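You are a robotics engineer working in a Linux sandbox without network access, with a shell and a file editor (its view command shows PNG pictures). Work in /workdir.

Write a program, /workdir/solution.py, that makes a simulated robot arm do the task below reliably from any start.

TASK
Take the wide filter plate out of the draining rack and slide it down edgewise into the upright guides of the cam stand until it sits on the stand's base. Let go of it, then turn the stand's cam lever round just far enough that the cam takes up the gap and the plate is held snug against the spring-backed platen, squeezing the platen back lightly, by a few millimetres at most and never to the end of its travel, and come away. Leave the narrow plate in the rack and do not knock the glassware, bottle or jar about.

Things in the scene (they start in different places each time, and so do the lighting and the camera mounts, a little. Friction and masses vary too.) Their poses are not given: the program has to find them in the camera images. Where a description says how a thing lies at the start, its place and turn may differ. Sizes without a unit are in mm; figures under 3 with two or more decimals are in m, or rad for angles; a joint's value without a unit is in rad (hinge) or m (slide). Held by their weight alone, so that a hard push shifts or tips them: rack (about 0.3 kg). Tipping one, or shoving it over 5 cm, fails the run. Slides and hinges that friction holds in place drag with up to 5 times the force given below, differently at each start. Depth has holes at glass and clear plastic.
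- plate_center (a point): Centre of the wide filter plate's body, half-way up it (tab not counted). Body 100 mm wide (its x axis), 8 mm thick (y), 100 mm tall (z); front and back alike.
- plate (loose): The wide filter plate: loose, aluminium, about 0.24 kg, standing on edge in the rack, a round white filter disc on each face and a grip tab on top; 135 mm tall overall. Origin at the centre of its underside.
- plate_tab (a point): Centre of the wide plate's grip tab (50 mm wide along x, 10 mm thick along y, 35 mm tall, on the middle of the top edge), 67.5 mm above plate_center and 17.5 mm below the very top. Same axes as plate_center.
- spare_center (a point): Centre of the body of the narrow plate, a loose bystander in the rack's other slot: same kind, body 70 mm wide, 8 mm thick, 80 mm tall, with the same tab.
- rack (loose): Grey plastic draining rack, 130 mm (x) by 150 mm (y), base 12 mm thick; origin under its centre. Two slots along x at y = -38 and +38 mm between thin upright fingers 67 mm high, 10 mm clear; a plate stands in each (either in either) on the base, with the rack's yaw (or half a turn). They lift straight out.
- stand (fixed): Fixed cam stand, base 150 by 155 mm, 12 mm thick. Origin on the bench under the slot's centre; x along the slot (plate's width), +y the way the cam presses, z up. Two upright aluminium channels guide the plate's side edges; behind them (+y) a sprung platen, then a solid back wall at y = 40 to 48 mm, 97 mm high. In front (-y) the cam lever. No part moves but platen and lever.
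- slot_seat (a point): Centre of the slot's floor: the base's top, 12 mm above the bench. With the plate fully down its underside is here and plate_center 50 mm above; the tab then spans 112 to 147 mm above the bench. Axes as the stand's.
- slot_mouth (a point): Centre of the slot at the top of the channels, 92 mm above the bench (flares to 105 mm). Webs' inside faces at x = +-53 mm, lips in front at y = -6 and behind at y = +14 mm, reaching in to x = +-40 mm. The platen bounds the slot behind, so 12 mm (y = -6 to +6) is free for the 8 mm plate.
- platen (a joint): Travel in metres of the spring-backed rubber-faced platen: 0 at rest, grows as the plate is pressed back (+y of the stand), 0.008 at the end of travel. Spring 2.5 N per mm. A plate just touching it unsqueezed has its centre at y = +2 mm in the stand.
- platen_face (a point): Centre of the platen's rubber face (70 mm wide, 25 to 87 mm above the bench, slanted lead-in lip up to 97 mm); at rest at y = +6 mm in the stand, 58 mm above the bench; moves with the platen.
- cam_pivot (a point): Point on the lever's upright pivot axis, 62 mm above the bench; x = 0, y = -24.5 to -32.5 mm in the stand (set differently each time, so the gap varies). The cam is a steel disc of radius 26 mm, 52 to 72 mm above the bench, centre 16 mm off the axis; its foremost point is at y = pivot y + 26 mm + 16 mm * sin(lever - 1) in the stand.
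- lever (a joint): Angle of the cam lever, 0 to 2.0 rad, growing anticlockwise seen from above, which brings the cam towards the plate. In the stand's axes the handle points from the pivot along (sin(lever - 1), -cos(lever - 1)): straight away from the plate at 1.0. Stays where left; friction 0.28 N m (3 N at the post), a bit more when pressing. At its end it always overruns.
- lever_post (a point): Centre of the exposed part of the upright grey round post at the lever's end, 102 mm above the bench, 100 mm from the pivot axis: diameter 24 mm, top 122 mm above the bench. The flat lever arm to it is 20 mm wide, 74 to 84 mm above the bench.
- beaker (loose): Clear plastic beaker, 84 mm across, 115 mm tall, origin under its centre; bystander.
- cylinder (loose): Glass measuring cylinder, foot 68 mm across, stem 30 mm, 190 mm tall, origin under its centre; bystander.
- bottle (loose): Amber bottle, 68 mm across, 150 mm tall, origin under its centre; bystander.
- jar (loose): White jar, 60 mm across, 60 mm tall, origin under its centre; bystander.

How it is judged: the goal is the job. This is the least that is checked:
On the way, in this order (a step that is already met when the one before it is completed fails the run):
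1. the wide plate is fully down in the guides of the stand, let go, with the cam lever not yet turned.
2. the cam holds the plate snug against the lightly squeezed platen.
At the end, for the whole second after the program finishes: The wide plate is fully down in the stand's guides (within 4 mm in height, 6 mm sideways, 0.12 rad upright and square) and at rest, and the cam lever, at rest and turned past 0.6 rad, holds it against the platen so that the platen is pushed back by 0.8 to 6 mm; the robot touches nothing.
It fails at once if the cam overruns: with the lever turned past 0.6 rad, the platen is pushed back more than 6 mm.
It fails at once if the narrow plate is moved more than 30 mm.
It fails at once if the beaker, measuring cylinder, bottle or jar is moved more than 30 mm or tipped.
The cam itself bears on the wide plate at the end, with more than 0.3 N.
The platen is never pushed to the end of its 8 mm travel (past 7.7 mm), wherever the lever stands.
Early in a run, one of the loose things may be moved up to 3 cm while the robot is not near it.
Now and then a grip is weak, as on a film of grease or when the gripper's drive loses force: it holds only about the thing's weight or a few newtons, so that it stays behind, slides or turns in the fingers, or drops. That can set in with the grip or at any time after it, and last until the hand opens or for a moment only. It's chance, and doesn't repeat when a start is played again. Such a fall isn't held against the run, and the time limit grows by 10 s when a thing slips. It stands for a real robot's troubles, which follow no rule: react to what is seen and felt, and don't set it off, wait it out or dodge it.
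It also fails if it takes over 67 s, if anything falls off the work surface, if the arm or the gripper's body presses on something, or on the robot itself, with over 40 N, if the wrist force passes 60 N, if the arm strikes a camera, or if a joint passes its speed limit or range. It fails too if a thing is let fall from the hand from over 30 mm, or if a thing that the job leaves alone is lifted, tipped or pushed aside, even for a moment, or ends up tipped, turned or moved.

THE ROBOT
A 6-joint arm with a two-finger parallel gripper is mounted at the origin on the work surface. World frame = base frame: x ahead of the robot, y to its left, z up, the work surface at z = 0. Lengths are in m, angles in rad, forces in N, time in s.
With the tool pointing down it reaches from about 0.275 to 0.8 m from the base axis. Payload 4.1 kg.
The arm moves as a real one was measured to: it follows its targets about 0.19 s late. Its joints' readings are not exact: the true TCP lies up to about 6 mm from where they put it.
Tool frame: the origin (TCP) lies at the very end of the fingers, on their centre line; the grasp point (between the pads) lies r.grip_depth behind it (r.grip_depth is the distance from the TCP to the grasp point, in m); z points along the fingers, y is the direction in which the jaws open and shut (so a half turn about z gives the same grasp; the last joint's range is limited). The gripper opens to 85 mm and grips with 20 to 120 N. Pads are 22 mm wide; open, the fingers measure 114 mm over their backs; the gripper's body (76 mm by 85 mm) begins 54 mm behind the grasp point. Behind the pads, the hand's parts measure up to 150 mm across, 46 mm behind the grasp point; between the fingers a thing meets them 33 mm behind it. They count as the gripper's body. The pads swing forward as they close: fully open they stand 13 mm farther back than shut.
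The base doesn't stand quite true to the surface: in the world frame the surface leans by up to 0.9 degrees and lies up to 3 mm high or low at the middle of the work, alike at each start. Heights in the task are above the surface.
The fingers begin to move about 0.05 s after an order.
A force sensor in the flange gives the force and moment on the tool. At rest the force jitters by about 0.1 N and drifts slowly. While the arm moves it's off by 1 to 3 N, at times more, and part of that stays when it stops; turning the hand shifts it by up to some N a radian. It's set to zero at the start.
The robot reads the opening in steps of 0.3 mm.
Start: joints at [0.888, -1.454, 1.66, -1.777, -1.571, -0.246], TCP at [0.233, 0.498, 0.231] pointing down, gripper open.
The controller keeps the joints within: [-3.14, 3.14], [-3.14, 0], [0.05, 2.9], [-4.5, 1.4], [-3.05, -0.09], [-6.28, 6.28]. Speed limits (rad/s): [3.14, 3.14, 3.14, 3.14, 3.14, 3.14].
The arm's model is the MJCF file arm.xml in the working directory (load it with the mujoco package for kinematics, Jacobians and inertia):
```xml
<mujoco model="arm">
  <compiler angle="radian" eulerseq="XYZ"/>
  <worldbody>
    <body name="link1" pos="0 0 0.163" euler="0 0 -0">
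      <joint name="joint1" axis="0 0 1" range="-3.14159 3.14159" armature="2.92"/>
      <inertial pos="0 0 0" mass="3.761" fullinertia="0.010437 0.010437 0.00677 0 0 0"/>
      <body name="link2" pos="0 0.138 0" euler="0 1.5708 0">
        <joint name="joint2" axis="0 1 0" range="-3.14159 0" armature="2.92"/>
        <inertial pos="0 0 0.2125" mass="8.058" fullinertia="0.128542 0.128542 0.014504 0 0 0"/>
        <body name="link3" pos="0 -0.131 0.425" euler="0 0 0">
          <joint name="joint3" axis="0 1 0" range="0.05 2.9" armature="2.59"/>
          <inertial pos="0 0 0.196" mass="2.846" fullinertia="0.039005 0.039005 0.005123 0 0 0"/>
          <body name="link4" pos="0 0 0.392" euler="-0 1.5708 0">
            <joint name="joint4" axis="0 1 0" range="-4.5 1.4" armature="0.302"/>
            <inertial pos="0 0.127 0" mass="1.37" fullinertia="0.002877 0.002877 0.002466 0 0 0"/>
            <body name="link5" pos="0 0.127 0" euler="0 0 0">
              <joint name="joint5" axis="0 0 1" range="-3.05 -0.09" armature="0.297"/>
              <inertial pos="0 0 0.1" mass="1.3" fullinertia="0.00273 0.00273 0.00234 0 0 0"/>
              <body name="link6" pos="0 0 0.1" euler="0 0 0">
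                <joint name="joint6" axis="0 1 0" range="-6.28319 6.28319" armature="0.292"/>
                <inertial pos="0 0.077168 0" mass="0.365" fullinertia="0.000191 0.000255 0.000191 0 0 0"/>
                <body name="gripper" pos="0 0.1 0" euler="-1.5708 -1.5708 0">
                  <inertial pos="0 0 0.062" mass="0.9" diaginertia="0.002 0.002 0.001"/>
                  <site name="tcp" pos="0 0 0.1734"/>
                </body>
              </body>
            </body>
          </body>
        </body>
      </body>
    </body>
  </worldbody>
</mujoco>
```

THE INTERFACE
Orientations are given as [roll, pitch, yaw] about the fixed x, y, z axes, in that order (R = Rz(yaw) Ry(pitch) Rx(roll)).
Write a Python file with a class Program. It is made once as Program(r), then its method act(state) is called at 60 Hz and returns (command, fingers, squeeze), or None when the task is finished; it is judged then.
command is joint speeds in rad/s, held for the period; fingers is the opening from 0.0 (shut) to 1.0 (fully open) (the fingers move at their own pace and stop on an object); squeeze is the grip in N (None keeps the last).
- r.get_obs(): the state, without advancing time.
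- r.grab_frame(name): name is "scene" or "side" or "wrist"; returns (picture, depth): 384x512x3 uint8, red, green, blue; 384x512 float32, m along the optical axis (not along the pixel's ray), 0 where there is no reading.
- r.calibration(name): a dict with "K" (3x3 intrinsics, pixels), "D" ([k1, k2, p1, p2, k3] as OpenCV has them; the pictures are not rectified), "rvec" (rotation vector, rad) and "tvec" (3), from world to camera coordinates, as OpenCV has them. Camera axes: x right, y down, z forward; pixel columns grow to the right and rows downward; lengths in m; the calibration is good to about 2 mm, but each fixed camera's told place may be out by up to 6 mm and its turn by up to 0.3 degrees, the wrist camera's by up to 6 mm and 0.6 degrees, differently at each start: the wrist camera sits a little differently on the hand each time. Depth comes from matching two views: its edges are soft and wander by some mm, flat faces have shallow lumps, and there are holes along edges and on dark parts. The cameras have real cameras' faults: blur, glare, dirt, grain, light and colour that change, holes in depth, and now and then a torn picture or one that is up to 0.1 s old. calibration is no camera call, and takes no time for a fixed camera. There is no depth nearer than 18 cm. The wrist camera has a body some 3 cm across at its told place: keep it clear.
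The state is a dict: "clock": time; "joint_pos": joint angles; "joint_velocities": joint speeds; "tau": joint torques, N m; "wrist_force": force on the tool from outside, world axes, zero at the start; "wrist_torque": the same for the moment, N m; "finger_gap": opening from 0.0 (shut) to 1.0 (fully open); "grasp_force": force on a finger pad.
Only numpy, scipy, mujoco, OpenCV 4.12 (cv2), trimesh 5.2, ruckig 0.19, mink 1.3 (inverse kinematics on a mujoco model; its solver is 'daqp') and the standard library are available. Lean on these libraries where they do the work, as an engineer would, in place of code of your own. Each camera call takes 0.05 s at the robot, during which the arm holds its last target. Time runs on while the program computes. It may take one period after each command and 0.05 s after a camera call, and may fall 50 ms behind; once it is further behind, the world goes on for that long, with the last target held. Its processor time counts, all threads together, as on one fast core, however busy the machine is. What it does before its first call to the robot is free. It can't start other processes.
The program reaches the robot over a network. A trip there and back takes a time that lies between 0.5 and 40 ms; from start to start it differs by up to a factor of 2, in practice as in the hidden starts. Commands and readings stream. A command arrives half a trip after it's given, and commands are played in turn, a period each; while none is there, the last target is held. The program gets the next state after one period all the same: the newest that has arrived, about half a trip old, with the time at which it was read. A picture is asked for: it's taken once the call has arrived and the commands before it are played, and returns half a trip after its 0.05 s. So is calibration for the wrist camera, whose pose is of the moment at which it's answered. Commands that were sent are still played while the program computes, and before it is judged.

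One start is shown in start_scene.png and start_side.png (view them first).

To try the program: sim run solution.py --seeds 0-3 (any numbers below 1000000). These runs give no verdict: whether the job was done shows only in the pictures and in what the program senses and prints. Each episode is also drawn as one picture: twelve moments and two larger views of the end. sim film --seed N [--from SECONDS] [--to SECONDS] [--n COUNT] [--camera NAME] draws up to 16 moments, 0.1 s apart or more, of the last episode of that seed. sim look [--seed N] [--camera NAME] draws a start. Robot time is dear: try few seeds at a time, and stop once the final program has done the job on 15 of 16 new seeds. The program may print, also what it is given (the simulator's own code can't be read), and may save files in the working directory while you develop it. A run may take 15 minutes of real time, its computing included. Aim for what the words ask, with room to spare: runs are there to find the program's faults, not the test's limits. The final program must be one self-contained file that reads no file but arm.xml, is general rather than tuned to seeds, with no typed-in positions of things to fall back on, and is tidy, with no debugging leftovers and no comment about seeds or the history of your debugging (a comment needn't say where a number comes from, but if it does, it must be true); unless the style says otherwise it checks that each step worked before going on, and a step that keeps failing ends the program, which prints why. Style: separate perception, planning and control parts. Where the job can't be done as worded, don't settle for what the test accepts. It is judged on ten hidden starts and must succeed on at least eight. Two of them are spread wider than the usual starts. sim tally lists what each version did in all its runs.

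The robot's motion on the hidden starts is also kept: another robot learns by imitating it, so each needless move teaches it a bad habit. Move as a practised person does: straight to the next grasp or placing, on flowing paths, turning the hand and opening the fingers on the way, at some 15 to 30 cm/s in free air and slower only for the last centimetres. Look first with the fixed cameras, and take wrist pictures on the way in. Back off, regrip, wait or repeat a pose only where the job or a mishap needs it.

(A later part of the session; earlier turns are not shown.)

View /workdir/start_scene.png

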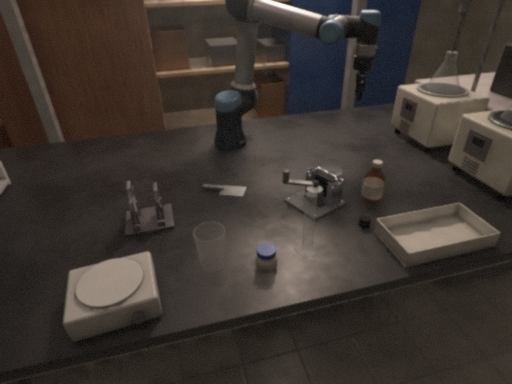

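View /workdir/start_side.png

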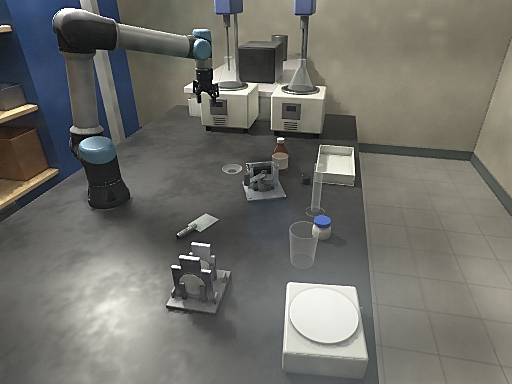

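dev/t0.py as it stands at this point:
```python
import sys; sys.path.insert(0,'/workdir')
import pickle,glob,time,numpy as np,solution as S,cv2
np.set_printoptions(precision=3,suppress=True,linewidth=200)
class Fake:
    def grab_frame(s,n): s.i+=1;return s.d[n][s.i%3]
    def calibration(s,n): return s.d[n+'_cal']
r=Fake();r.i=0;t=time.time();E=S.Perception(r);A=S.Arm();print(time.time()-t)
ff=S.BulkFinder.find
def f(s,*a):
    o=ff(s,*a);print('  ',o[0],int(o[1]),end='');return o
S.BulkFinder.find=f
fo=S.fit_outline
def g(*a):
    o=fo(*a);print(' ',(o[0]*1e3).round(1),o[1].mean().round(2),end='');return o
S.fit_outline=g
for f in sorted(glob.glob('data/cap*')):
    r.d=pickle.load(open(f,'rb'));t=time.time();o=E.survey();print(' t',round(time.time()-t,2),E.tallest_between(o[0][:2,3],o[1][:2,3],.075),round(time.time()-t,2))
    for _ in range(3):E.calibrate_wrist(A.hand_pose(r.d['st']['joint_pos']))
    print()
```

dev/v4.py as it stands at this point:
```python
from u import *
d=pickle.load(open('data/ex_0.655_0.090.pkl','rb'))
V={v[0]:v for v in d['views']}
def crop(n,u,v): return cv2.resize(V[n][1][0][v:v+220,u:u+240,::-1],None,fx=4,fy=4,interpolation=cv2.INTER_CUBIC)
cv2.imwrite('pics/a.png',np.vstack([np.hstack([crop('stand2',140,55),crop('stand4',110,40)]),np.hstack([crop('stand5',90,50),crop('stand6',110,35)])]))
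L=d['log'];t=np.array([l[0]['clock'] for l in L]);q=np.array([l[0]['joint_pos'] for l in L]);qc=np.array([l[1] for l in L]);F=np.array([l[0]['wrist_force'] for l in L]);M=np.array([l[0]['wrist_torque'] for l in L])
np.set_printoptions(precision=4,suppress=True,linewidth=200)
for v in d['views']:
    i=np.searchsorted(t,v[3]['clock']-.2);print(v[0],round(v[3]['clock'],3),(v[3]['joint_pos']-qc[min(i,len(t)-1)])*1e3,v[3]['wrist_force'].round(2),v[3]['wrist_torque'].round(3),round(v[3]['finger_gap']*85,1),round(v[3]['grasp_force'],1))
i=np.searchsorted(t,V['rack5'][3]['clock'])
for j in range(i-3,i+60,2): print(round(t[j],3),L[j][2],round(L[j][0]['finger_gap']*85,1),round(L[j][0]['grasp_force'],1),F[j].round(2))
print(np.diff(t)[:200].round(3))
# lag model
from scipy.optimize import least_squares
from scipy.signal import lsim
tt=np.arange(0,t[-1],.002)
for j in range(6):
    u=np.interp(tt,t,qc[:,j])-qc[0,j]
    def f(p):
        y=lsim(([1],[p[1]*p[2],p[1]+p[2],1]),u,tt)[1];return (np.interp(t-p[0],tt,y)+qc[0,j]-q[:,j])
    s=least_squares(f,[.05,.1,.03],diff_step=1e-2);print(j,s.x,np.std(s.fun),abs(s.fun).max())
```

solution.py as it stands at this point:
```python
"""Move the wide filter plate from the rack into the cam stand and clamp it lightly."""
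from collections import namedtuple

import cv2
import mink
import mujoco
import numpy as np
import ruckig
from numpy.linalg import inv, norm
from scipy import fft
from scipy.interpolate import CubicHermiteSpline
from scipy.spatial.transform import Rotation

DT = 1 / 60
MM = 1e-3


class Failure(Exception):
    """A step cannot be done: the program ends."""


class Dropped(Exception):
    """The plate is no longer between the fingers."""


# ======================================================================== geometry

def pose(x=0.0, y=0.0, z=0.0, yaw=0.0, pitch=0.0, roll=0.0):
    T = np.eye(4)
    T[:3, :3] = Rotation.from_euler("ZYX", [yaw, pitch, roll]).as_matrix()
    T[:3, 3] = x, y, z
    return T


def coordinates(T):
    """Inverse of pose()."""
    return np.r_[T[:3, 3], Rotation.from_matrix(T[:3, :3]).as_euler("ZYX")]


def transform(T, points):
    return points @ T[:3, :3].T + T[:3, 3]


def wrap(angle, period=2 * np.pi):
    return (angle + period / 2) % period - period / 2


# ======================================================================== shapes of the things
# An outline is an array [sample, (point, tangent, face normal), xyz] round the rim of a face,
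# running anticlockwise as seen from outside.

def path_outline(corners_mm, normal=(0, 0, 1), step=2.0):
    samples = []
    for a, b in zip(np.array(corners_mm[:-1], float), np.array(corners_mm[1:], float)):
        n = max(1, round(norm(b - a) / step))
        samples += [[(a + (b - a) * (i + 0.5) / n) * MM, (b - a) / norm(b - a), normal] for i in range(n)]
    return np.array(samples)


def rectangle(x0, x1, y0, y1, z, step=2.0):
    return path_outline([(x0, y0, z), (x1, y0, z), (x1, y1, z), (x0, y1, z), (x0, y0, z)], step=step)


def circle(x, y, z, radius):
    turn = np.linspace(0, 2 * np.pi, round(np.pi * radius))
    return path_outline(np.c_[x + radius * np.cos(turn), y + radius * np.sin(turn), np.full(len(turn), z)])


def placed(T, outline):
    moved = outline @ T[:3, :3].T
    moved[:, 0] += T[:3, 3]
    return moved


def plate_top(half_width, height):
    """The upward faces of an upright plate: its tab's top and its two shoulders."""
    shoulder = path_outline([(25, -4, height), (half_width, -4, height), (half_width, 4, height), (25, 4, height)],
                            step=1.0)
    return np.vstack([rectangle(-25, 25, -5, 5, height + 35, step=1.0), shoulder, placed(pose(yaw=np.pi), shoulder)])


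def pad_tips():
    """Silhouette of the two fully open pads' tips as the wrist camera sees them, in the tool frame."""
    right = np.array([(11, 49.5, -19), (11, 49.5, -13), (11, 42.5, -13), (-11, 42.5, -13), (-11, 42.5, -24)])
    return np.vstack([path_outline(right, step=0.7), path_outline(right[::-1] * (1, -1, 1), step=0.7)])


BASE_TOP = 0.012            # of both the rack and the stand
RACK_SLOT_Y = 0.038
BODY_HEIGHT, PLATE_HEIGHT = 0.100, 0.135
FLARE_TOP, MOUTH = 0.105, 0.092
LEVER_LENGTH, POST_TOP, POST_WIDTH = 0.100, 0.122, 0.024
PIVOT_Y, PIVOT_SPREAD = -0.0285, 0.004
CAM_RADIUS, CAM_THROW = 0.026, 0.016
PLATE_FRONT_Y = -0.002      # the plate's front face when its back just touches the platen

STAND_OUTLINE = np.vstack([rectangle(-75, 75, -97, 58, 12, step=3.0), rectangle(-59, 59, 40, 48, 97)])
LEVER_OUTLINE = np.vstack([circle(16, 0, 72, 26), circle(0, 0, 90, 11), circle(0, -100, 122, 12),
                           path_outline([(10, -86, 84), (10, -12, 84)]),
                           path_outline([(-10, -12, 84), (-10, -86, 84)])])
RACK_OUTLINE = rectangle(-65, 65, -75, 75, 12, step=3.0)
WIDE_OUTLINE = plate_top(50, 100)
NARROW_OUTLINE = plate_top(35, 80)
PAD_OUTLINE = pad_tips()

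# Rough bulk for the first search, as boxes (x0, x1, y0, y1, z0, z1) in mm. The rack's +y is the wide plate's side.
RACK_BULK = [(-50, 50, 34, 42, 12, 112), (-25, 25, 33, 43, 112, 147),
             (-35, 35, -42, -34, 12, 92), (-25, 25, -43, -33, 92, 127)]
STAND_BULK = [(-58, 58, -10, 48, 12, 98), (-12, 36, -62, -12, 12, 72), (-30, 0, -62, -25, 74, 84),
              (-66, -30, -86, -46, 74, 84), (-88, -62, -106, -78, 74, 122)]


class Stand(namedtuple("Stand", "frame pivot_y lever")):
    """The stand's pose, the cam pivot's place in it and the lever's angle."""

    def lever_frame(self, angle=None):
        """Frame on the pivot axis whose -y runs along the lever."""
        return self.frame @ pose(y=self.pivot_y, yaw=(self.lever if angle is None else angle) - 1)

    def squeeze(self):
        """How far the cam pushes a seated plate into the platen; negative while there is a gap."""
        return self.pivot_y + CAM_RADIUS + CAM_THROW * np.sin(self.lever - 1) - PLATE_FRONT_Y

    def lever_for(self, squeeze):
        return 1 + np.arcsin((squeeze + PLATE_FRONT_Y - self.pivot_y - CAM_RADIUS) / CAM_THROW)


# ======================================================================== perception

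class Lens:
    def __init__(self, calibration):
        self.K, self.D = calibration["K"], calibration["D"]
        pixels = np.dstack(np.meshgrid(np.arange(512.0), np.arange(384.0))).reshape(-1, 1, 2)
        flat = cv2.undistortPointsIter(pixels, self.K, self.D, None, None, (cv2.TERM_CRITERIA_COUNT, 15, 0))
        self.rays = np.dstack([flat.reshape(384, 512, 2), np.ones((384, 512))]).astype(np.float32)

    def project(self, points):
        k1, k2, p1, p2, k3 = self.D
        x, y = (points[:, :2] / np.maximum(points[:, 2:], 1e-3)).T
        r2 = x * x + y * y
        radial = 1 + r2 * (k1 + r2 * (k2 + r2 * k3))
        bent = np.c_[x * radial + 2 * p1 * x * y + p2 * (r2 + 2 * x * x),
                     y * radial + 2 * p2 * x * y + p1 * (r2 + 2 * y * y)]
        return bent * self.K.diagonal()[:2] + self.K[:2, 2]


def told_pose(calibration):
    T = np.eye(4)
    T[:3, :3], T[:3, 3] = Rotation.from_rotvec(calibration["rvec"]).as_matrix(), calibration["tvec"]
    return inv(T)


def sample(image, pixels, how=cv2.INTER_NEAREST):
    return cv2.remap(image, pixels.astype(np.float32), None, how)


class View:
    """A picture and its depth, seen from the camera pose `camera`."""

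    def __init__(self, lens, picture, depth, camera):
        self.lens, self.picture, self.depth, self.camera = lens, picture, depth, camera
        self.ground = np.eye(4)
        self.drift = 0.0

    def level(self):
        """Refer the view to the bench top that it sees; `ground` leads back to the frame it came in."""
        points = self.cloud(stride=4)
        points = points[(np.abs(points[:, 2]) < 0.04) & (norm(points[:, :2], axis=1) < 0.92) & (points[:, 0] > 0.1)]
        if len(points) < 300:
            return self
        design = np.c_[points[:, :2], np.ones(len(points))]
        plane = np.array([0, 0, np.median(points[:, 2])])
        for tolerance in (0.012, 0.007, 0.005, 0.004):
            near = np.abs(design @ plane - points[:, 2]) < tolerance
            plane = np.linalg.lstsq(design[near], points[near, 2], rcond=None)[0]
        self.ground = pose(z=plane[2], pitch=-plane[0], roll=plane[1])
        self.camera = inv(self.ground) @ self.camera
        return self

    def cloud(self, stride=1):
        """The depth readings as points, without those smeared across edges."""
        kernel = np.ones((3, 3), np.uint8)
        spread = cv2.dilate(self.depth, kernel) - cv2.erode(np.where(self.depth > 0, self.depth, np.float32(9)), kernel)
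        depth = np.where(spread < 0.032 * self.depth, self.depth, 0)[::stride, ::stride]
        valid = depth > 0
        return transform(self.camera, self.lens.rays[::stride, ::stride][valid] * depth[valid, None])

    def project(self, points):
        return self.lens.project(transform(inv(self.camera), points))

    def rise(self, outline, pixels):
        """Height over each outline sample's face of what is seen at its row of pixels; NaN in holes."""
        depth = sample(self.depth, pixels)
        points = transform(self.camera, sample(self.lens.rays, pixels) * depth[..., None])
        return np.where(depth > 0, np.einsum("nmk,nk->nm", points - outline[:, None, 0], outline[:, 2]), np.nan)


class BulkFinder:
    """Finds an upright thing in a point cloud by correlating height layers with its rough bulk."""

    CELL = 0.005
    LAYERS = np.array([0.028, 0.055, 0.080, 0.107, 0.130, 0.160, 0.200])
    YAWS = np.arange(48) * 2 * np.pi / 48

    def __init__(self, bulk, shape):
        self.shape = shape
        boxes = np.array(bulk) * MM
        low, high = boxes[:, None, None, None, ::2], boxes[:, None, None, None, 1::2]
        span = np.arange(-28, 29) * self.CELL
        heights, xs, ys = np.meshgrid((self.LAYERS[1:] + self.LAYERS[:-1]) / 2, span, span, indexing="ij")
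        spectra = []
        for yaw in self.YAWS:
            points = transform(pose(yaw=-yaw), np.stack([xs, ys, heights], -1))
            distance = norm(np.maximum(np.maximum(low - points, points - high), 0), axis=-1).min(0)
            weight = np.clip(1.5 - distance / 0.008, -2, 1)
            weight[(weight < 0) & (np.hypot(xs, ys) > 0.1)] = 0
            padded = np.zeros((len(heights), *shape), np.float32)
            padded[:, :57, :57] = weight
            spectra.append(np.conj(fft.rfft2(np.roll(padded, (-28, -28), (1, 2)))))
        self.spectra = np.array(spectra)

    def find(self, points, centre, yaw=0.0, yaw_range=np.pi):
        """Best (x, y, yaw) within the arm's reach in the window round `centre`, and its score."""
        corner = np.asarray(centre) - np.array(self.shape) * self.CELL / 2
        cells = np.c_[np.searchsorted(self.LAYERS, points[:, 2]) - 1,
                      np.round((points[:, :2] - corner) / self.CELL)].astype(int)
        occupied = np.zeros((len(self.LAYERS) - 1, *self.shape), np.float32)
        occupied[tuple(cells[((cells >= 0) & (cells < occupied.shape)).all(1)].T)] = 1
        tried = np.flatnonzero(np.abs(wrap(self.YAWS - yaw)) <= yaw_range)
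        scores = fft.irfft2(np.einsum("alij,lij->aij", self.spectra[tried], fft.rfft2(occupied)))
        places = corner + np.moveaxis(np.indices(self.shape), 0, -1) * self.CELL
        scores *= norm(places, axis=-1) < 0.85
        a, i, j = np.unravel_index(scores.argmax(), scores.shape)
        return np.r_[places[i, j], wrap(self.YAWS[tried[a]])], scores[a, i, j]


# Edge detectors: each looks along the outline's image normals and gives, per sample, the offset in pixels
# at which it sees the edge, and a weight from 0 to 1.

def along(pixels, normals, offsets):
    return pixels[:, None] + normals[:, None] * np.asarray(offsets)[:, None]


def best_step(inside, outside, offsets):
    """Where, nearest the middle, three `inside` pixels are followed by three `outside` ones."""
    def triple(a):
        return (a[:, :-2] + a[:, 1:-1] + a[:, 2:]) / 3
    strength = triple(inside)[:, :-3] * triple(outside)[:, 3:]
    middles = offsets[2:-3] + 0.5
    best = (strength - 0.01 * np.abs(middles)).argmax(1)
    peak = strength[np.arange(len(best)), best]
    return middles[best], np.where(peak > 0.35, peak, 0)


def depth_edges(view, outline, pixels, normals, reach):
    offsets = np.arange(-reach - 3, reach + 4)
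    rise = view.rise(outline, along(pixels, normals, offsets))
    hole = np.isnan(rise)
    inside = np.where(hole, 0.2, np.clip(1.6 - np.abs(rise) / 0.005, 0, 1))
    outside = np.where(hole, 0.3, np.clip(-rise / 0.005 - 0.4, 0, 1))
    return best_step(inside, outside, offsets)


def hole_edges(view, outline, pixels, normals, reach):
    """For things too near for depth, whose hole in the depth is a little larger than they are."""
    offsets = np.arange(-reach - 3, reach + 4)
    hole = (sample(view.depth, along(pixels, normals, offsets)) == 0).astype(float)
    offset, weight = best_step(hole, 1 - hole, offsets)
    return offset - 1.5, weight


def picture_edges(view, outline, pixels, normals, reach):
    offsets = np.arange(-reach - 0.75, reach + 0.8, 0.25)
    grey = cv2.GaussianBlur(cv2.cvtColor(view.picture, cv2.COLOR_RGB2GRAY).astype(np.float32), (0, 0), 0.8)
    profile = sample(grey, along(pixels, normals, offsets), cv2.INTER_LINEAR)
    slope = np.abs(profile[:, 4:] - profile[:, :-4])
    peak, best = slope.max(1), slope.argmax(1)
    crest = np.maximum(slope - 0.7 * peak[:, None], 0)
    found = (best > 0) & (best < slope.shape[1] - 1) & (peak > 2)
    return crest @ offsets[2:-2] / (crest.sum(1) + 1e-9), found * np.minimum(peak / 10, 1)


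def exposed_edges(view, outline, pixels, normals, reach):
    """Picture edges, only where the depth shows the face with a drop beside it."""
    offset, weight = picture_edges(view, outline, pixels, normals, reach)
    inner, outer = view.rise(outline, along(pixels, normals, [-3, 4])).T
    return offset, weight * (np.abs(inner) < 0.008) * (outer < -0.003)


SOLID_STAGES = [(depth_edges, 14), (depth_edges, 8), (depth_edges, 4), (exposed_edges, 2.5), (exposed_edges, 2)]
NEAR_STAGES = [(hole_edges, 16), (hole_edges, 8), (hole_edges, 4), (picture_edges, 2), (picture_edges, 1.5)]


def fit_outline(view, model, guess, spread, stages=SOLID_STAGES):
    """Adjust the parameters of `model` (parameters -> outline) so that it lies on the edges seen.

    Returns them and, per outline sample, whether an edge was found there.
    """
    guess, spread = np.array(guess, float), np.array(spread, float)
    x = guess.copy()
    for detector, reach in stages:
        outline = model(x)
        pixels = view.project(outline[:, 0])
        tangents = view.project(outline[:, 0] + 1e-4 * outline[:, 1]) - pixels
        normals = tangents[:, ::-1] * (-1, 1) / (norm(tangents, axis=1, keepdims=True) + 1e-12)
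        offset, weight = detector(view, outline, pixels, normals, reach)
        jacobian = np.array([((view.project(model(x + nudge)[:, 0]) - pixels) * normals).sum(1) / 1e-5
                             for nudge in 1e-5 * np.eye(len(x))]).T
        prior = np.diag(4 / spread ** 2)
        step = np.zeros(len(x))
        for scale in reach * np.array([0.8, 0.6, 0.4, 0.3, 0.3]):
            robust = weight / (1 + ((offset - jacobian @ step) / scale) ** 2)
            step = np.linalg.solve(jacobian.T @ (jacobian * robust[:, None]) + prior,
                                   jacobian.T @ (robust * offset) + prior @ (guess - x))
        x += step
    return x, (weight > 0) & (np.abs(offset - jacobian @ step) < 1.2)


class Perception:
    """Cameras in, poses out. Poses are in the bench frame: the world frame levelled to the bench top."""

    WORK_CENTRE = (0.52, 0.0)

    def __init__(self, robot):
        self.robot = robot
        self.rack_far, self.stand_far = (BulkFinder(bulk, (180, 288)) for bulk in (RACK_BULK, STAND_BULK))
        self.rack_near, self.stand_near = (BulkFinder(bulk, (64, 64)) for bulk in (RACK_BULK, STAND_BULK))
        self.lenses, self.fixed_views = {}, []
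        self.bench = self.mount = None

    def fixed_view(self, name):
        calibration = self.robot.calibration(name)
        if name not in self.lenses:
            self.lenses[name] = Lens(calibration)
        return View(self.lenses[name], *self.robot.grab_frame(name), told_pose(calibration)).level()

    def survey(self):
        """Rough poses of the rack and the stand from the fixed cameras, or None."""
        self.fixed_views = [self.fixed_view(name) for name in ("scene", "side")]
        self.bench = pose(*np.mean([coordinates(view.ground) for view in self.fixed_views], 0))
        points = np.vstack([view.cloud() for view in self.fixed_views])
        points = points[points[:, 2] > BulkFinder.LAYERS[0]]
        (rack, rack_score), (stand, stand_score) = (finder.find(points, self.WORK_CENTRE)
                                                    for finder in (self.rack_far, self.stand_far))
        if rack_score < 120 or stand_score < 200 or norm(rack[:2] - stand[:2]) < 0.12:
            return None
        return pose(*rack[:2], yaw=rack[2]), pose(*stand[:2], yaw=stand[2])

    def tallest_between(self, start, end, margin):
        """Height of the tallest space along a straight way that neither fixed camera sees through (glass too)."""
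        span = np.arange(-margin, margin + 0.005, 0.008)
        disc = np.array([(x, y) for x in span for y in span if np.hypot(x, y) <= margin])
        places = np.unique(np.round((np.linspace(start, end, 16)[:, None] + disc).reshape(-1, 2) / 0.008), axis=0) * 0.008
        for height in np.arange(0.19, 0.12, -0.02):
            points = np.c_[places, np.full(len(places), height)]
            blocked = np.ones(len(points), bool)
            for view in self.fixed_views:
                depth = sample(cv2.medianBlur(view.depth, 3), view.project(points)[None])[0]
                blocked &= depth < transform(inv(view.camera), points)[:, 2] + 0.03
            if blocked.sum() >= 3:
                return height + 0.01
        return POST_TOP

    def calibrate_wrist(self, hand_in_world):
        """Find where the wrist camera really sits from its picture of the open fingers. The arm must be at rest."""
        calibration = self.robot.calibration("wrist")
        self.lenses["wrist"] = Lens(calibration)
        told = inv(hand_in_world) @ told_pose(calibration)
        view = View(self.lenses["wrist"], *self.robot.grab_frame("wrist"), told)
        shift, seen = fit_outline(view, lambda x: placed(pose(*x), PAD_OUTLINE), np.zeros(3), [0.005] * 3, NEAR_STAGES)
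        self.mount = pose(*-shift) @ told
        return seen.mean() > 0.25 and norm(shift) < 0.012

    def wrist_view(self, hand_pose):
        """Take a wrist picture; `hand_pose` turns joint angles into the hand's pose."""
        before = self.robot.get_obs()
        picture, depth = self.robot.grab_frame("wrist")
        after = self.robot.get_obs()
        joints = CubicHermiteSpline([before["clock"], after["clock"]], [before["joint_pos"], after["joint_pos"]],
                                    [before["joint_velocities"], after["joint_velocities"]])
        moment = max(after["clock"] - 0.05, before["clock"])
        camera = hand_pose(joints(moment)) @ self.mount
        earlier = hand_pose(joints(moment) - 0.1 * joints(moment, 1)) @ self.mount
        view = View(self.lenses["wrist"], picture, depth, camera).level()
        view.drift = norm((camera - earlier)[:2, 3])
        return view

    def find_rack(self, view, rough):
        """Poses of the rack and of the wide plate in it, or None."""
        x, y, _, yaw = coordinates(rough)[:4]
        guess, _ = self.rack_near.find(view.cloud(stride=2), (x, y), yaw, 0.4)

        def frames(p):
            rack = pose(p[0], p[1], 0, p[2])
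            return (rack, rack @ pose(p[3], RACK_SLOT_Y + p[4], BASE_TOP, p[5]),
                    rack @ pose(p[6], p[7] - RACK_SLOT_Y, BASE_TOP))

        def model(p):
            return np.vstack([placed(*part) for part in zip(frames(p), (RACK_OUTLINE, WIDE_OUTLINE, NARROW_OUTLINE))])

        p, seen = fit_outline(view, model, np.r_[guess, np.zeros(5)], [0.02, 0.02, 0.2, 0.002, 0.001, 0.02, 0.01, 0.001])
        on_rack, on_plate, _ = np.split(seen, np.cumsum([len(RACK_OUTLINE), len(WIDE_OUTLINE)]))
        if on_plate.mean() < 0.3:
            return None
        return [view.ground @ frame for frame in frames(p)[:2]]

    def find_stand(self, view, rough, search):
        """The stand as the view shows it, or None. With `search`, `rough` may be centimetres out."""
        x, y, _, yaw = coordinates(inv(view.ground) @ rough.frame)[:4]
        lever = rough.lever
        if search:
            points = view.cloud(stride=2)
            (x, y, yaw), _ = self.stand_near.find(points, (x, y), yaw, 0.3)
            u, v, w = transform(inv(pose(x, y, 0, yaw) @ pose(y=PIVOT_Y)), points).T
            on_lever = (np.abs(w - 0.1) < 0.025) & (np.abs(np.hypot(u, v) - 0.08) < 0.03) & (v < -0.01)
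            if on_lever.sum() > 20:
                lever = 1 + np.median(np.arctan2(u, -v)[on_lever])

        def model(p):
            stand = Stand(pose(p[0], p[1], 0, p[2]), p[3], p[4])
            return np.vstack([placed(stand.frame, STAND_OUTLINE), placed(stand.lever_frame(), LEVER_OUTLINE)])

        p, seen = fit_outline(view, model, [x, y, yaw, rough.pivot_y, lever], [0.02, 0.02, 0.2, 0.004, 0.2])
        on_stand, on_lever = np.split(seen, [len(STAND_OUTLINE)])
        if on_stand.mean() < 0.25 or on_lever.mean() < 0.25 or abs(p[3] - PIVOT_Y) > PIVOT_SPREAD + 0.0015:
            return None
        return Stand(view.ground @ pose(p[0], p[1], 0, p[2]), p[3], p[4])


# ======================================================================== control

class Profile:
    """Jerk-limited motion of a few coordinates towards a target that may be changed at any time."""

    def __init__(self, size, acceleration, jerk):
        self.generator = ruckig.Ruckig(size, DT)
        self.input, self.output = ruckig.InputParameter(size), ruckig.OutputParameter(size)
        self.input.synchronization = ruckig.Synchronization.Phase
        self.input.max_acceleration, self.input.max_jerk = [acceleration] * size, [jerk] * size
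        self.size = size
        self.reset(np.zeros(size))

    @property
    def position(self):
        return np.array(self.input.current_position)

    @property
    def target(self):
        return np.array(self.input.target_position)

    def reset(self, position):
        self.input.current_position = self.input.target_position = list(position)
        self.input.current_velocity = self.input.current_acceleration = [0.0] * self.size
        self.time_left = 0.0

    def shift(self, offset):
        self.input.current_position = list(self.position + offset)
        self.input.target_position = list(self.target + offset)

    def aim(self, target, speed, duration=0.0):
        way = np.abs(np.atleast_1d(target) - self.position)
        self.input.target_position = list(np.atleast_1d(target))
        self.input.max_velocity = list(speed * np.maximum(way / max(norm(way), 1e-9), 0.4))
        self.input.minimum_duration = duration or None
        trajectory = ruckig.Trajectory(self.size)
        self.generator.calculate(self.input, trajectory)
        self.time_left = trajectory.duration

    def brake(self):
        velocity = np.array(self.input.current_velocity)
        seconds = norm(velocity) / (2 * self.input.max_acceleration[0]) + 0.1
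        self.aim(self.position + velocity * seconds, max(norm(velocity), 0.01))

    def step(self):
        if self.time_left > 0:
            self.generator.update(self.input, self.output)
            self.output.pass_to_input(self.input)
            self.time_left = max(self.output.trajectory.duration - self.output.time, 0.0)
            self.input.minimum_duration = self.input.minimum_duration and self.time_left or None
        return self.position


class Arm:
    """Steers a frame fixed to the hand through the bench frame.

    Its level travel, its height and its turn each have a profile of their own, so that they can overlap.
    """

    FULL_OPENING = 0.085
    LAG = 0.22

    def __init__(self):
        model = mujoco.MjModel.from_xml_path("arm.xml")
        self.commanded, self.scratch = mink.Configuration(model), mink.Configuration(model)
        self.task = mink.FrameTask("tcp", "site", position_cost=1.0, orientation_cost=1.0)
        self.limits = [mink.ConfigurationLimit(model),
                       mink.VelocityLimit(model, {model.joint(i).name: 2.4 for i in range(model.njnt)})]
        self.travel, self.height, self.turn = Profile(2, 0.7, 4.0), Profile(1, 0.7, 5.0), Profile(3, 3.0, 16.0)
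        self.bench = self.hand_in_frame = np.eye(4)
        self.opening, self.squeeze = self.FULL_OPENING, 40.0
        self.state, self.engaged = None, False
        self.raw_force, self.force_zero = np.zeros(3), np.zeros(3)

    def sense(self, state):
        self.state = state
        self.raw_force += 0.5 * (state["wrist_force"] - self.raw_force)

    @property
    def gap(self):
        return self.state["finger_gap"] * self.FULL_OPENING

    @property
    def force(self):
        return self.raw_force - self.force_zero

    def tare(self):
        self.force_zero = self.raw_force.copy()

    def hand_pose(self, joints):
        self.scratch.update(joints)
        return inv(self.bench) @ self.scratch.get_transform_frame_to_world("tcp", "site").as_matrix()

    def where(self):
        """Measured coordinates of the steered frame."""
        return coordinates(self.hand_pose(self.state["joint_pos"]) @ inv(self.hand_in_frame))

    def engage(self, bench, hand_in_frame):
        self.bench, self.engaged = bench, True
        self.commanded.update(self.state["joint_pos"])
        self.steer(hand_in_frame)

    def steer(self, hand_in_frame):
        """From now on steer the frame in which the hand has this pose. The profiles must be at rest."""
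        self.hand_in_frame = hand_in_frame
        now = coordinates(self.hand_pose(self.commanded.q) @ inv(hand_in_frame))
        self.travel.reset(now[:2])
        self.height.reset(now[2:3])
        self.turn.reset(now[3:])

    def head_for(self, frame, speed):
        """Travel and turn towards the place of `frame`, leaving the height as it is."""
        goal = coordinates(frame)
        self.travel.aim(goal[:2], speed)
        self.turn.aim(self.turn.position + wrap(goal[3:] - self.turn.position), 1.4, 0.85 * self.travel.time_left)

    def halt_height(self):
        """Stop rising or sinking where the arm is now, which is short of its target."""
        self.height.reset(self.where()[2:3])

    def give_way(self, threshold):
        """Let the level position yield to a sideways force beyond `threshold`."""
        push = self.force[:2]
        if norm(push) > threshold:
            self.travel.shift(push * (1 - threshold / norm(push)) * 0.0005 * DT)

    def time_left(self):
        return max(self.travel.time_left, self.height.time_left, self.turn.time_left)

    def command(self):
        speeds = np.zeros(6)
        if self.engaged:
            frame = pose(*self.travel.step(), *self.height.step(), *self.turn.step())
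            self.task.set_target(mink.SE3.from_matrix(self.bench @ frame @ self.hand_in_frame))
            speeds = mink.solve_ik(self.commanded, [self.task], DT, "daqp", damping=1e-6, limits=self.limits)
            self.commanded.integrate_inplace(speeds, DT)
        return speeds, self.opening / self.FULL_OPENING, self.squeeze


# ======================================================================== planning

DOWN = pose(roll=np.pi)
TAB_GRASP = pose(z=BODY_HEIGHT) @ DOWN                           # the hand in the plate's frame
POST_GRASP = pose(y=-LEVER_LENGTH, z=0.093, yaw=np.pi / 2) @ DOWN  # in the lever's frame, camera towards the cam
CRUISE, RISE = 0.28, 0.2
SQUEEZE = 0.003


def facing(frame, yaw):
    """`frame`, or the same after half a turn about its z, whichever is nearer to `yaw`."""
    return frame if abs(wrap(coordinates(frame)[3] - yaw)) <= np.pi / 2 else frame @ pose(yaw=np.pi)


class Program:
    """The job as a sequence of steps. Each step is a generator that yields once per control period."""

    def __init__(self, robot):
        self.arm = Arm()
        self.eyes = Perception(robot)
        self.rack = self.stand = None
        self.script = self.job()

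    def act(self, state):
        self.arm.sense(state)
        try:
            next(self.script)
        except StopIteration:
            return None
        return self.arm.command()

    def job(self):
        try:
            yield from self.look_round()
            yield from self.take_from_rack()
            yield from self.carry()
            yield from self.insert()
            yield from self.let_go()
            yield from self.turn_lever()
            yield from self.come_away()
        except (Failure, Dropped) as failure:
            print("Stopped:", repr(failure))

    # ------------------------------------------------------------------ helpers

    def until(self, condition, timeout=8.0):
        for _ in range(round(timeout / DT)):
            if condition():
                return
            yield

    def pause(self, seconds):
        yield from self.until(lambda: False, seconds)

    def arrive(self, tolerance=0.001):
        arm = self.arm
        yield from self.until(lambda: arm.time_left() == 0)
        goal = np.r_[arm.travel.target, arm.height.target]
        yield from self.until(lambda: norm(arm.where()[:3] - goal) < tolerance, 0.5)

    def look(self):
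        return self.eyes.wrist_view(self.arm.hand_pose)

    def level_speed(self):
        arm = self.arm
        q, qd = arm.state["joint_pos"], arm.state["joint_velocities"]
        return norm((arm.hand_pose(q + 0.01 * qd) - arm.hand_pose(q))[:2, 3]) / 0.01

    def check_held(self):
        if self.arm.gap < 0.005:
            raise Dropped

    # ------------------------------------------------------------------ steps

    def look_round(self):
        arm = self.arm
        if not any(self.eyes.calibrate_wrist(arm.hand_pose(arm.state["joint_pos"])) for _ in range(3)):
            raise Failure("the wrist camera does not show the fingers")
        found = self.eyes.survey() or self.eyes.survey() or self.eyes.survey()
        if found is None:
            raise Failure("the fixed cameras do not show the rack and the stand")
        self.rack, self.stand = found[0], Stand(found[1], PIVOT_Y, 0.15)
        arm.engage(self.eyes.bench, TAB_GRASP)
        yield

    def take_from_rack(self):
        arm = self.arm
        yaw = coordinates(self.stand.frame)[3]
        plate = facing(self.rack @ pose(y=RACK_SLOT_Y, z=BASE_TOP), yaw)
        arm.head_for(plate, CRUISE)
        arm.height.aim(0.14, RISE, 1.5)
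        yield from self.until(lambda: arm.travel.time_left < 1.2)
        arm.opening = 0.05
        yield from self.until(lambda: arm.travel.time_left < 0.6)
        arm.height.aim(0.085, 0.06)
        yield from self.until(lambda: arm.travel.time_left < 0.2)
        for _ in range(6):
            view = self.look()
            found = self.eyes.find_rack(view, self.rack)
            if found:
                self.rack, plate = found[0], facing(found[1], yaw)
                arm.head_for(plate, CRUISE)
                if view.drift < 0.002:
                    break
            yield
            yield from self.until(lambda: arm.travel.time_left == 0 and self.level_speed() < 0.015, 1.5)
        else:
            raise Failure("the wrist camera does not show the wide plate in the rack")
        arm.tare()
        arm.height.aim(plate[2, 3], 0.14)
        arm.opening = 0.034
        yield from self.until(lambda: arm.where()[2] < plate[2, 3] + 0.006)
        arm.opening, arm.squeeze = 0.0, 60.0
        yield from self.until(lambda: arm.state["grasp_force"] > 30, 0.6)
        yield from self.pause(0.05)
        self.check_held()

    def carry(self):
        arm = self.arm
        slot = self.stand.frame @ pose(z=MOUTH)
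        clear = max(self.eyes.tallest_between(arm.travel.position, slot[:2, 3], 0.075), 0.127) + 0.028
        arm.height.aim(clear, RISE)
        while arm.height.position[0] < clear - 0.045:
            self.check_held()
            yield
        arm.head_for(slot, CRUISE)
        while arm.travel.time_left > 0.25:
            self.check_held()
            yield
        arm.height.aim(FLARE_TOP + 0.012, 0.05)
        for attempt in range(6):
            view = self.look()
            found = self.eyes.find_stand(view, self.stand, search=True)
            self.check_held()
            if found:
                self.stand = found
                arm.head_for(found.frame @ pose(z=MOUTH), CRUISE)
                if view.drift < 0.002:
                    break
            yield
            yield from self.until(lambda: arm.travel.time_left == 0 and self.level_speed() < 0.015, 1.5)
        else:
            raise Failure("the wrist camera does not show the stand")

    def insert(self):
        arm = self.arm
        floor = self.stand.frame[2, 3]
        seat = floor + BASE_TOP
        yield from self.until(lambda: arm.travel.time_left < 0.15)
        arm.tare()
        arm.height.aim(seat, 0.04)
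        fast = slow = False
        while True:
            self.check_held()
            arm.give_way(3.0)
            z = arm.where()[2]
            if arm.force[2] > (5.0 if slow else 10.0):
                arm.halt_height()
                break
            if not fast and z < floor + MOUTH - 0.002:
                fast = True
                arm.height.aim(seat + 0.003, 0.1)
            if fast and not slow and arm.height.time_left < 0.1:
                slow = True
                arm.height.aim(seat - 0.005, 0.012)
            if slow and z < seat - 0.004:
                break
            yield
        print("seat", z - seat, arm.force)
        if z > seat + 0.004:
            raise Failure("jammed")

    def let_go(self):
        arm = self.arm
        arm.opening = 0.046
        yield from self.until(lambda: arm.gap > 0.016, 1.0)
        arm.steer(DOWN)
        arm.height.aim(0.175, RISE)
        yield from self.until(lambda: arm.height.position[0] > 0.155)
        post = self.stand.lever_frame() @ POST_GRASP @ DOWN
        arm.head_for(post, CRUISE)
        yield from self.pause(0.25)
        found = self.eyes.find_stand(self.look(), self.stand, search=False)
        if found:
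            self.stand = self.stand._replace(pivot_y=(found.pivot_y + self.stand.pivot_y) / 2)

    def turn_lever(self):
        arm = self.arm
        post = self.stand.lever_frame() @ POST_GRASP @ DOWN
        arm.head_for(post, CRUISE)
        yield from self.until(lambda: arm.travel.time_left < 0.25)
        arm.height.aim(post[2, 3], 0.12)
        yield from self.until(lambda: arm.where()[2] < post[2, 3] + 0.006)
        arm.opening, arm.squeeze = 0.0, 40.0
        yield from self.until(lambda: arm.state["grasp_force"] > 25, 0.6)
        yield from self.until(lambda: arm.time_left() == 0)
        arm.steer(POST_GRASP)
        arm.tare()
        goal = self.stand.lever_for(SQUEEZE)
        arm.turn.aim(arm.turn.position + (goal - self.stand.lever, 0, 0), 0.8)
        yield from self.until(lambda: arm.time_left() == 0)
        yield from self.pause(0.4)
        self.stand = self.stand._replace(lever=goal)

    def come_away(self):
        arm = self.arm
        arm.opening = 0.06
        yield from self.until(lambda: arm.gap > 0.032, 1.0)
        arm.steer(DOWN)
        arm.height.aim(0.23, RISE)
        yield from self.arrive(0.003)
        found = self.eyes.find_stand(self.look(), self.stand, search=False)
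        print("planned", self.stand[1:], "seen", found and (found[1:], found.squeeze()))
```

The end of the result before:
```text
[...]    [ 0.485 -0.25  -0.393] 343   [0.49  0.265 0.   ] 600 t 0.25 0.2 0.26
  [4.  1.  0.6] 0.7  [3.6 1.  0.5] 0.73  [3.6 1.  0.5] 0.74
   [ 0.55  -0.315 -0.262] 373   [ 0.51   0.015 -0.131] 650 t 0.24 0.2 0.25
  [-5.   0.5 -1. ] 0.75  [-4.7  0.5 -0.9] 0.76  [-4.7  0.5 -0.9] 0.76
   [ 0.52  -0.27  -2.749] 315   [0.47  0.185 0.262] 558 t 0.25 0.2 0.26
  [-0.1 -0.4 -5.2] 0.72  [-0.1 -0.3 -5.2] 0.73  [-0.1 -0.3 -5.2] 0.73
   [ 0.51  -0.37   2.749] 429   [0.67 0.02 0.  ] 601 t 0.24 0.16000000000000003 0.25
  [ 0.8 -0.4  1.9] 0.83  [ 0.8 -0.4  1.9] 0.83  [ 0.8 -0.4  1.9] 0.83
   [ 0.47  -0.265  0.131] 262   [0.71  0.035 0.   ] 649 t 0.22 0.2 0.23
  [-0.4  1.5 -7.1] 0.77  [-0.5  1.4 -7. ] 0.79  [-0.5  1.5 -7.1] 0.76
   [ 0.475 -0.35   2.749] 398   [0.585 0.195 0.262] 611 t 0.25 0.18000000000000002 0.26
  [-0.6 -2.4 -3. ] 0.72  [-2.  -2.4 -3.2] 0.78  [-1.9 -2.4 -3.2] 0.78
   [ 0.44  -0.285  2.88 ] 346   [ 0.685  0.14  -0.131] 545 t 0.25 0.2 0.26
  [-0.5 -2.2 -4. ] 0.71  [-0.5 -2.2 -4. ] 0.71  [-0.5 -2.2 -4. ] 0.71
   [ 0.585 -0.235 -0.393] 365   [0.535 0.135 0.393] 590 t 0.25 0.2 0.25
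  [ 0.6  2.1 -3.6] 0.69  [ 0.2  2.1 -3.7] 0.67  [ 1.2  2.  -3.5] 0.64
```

```bash
cd /workdir; python - <<'E'
s=open('solution.py').read()
a=s.index("        for height in np.arange(0.19, 0.12");b=s.index("    def calibrate_wrist")
s=s[:a]+'''        depths = [cv2.medianBlur(view.depth, 3) for view in self.fixed_views]
        for height in np.arange(0.02, 0.21, 0.02):
            for view, depth in zip(self.fixed_views, depths):
                points = np.c_[places, np.full(len(places), height)]
                behind = sample(depth, view.project(points)[None])[0] - transform(inv(view.camera), points)[:, 2]
                places = places[behind < 0.02]
                if len(places) < 3:
                    return height
        return height

'''+s[b:]
s=s.replace("Height of the tallest space along a straight way that neither fixed camera sees through (glass too).","Height of the tallest column along a straight way that neither fixed camera sees through (glass too).")
open('solution.py','w').write(s)
E
python dev/t0.py | grep ' t '
cat > dev/t1.py <<'E'
import sys; sys.path.insert(0,'/workdir')
import pickle,glob,time,numpy as np,solution as S,cv2
from scipy.optimize import least_squares
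np.set_printoptions(precision=2,suppress=True,linewidth=200)
d=pickle.load(open('data/ex_0.655_0.090.pkl','rb'));A=S.Arm();E=S.Perception(None)
L=S.Lens(d['views'][0][2]);obs=[]
for n,fr,c,st in d['views']:
    H=A.hand_pose(st['joint_pos']);told=np.linalg.inv(H)@S.told_pose(c)
    if st['finger_gap']>.9:
        sh,seen=S.fit_outline(S.View(L,*fr,told),lambda x:S.placed(S.pose(*x),S.PAD_OUTLINE),np.zeros(3),[.005]*3,S.NEAR_STAGES);print(n,'pads',sh*1e3,end=' ')
    v=S.View(L,*fr,S.told_pose(c)).level();t=time.time()
    if n[:4] in('stan','over'):
        o=E.find_stand(v,S.Stand(S.pose(.66,.085,0,.39),S.PIVOT_Y,.15),True)
        if o: print(S.coordinates(o.frame)*1e3,np.array(o[1:])*1e3,end='');obs.append((H,told,np.linalg.inv(S.told_pose(c))@o.frame))
    elif n[:4]=='rack':
        o=E.find_rack(v,S.pose(.61,-.34,0,-3.14))
        if o: print(S.coordinates(o[0])*1e3,S.coordinates(o[1])*1e3,end='')
    print(' %.3f'%(time.time()-t))
def res(p):
    out=[]
    for H,told,X in obs:
        M=S.pose(*p[:3])@told@S.pose(0,0,0,*p[3:6]);out.append((S.coordinates(H@M@X)-p[6:])*[1,1,1,.2,.2,.2])
    return np.ravel(out)
s=least_squares(res,np.zeros(12));print(s.x*1e3,s.fun.std()*1e3)
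M=S.pose(*s.x[:3])@obs[0][1]@S.pose(0,0,0,*s.x[3:6])
print('expected pad shift',(S.transform(obs[0][1]@np.linalg.inv(M),np.array([0,0,-.013]))-[0,0,-.013])*1e3)
E
python dev/t1.py
```

```text
   [ 0.495 -0.16  -0.524] 357   [ 0.67   0.045 -0.262] 625 t 0.39 0.16 0.4
   [ 0.61  -0.34  -3.142] 270   [0.655 0.09  0.393] 620 t 0.21 0.16 0.22
   [ 0.485 -0.25  -0.393] 343   [0.49  0.265 0.   ] 600 t 0.2 0.16 0.21
   [ 0.55  -0.315 -0.262] 373   [ 0.51   0.015 -0.131] 650 t 0.21 0.16 0.22
   [ 0.52  -0.27  -2.749] 315   [0.47  0.185 0.262] 558 t 0.21 0.16 0.22
   [ 0.51  -0.37   2.749] 429   [0.67 0.02 0.  ] 601 t 0.22 0.16 0.23
   [ 0.47  -0.265  0.131] 262   [0.71  0.035 0.   ] 649 t 0.24 0.16 0.25
   [ 0.475 -0.35   2.749] 398   [0.585 0.195 0.262] 611 t 0.23 0.16 0.24
   [ 0.44  -0.285  2.88 ] 346   [ 0.685  0.14  -0.131] 545 t 0.22 0.16 0.23
   [ 0.585 -0.235 -0.393] 365   [0.535 0.135 0.393] 590 t 0.23 0.16 0.23
start pads [-2.97 -4.38 -3.33]  0.000
stand0 pads [-2.96 -4.4  -3.27] [649.05  90.86   3.68 432.4   10.68  -5.05] [-28.76  91.65] 0.034
stand1 pads [-2.6  -4.22 -3.88] [650.84  93.17   3.58 428.93   9.82  -3.68] [-28.8   84.75] 0.026
stand2 pads [-2.62 -4.3  -4.03] [650.34  93.28   3.48 436.98   9.93  -3.55] [-28.93  75.64] 0.028
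stand3 pads [-2.56 -4.47 -4.24] [650.46  92.13   3.5  431.54   9.27  -3.58] [-28.53  98.29] 0.028
stand4 pads [-2.84 -4.07 -3.97]  0.031
stand5 pads [-2.84 -4.62 -2.87] [649.87  83.45   1.21 428.59   2.98  -8.15] [-28.72  92.45] 0.024
stand6 pads [-1.66 -4.59 -3.46]  0.025
stand7 pads [-2.7  -4.46 -3.57] [650.69  94.38   3.89 435.13   9.19   3.13] [-29.07  94.41] 0.024
stand8 pads [-2.85 -4.32 -3.52] [649.86  91.33   2.47 429.53  10.45 -11.88] [-28.6   77.79] 0.029
stand9 pads [-2.86 -4.35 -3.43] [650.1   91.81   3.63 433.75  10.73  -3.97] [-28.65  85.27] 0.030
rack0 pads [-1.27 -4.55 -2.87] [  606.28  -333.09     6.81 -3077.07   -10.88    10.44] [  609.19  -370.44    19.2  -3080.71   -10.84    10.48] 0.031
rack1 pads [-2.62 -4.43 -3.37] [  603.66  -333.78     6.25 -3075.18   -12.01    11.25] [  606.28  -371.65    18.68 -3077.63   -11.98    11.28] 0.027
rack2 pads [-2.86 -4.29 -3.55]  0.028
rack3 pads [-1.05 -4.52 -2.76] [  601.92  -341.58     4.59 -3073.51    -5.07    14.55] [  604.57  -379.52    17.15 -3074.78    -5.05    14.56] 0.030
rack4 pads [-2.37 -4.53 -3.09] [  604.01  -333.84     6.26 -3075.42   -12.02    11.12] [  606.47  -371.66    18.69 -3075.83   -12.02    11.12] 0.028
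rack5 pads [-2.87 -4.32 -3.49]  0.025
 0.000
 0.000
[650.99  92.81   3.78 430.23   9.15  -3.59] [-28.74  93.24] 0.026
[650.96  92.86   3.65 430.3    9.14  -3.55] [-28.75  91.14] 0.024
[  1.17   6.59   2.5   18.81  -4.48   0.44 654.5   88.11   0.89 412.95   9.49  -5.2 ] 0.31125335148333266
expected pad shift [-1.58 -5.28 -2.56]
```

```bash
cd /workdir; python - <<'E'
s=open('solution.py').read()
s=s.replace("[(11, 49.5, -19), (11, 49.5, -13), (11, 42.5, -13), (-11, 42.5, -13), (-11, 42.5, -24)]","[(10.7, 50, -19), (10.7, 50, -13), (10.7, 42.8, -13), (-10.7, 42.8, -13), (-10.7, 42.8, -24)]")
s=s.replace("""PAD_OUTLINE), np.zeros(3), [0.005] * 3, NEAR_STAGES)
        self.mount = pose(*-shift) @ told
        return seen.mean() > 0.25 and norm(shift) < 0.012""","""PAD_OUTLINE), np.zeros(4),
                                  [0.005, 0.005, 0.005, 0.006], NEAR_STAGES)
        self.mount = inv(pose(*shift)) @ told
        return seen.mean() > 0.25 and norm(shift[:3]) < 0.012""")
s=s.replace("""axis=0) * 0.008
""","""axis=0) * 0.008
        places = places[norm(places - start, axis=1) > margin]
""")
open('solution.py','w').write(s)
E
python dev/t0.py;  sim run dev/rec.py --seeds 0-2
```

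```text
1.7274889945983887
   [ 0.495 -0.16  -0.524] 357   [ 0.67   0.045 -0.262] 625 t 0.32 0.12000000000000001 0.33
  [-3.6  1.4 -3.7 -0. ] 0.85  [-3.6  1.5 -3.7 -0.4] 0.84  [-3.4  1.7 -4.3 -0.5] 0.75
   [ 0.61  -0.34  -3.142] 270   [0.655 0.09  0.393] 620 t 0.2 0.12000000000000001 0.21
  [-3.  -4.6 -2.4  1. ] 0.98  [-3.  -4.6 -2.4  1.2] 0.98  [-3.  -4.6 -2.5  1.1] 0.97
   [ 0.485 -0.25  -0.393] 343   [0.49  0.265 0.   ] 600 t 0.22 0.12000000000000001 0.22
  [3.6 0.9 1.4 2. ] 0.8  [3.5 0.9 1.4 1.9] 0.77  [3.5 0.9 1.4 1.9] 0.8
   [ 0.55  -0.315 -0.262] 373   [ 0.51   0.015 -0.131] 650 t 0.2 0.12000000000000001 0.2
  [-5.3  0.4 -0.1  1. ] 0.81  [-5.3  0.4 -0.   1.1] 0.8  [-5.4  0.4 -0.   1. ] 0.8
   [ 0.52  -0.27  -2.749] 315   [0.47  0.185 0.262] 558 t 0.16 0.12000000000000001 0.16
  [-0.3 -0.4 -4.3 -1.1] 0.83  [-0.3 -0.4 -4.3 -1. ] 0.83  [-0.3 -0.4 -4.3 -1.1] 0.84
   [ 0.51  -0.37   2.749] 429   [0.67 0.02 0.  ] 601 t 0.17 0.13999999999999999 0.17
  [ 0.6 -0.6  2.9 -0.7] 0.95  [ 0.6 -0.6  2.9 -0.7] 0.94  [ 0.6 -0.6  2.9 -0.8] 0.94
   [ 0.47  -0.265  0.131] 262   [0.71  0.035 0.   ] 649 t 0.17 0.12000000000000001 0.17
  [-0.6  1.2 -5.9  1.3] 0.83  [-0.7  1.2 -5.9  1.2] 0.83  [-0.6  1.2 -5.9  2. ] 0.84
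   [ 0.475 -0.35   2.749] 398   [0.585 0.195 0.262] 611 t 0.17 0.13999999999999999 0.18
  [-2.  -2.5 -2.4  1.4] 0.82  [-2.  -2.5 -2.3  1.7] 0.8  [-2.  -2.5 -2.3  1.7] 0.8
   [ 0.44  -0.285  2.88 ] 346   [ 0.685  0.14  -0.131] 545 t 0.21 0.12000000000000001 0.21
  [-0.5 -2.3 -3.2  0.8] 0.95  [-0.5 -2.3 -3.2  0.9] 0.96  [-0.5 -2.3 -3.2  0.9] 0.95
   [ 0.585 -0.235 -0.393] 365   [0.535 0.135 0.393] 590 t 0.23 0.12000000000000001 0.23
  [-0.1  2.  -2.8 -0.2] 0.78  [-0.1  1.9 -2.7 -0.3] 0.81  [-0.   1.9 -2.8 -0. ] 0.78
seed 0: ran (5.44 s, 0.15 s of it while the program computed)
  peaks (forces smoothed over 0.04 s; joint_speed as a share of its limit): {'wrist_N': 1.16, 'joint_speed': 0.22}
  printed:
    Stopped: Failure('the wrist camera does not show the wide plate in the rack')
    run_665_40_8228 0.0:look_round 0.4:take_from_rack
seed 1: ran (20.65 s, 0.22 s of it while the program computed)
  peaks (forces smoothed over 0.04 s; joint_speed as a share of its limit): {'wrist_N': 40.19, 'joint_speed': 0.44}
  printed:
    seat 0.001838264661542563 [-1.10242906  0.3339401   5.37328733]
    planned (np.float64(-0.028732576420098348), np.float64(1.2354555870331347)) seen ((np.float64(-0.028143677885446073), np.float64(1.2625611663511678)), np.float64(0.004009198778737443))
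    run_656_90_8230 0.0:look_round 0.5:take_from_rack 6.4:carry 9.9:insert 12.8:let_go 13.7:turn_lever 17.8:come_away
seed 2: ran (18.78 s, 0.19 s of it while the program computed)
  peaks (forces smoothed over 0.04 s; joint_speed as a share of its limit): {'wrist_N': 47.94, 'joint_speed': 0.5}
  printed:
    seat 0.00043927292584331964 [-2.59176779  0.59631449  7.08468504]
    planned (np.float64(-0.02645356372436484), np.float64(1.0909731649458723)) seen ((np.float64(-0.026418859958010844), np.float64(1.1183489937130955)), np.float64(0.0034703066272221625))
    run_512_10_8229 0.0:look_round 0.4:take_from_rack 5.9:carry 8.5:insert 11.3:let_go 12.2:turn_lever 15.9:come_away
seed 0 drawn, picture: /workdir/pics/film_14_0.png
seed 1 drawn, picture: /workdir/pics/film_14_1.png
seed 2 drawn, picture: /workdir/pics/film_14_2.png
3 run
```

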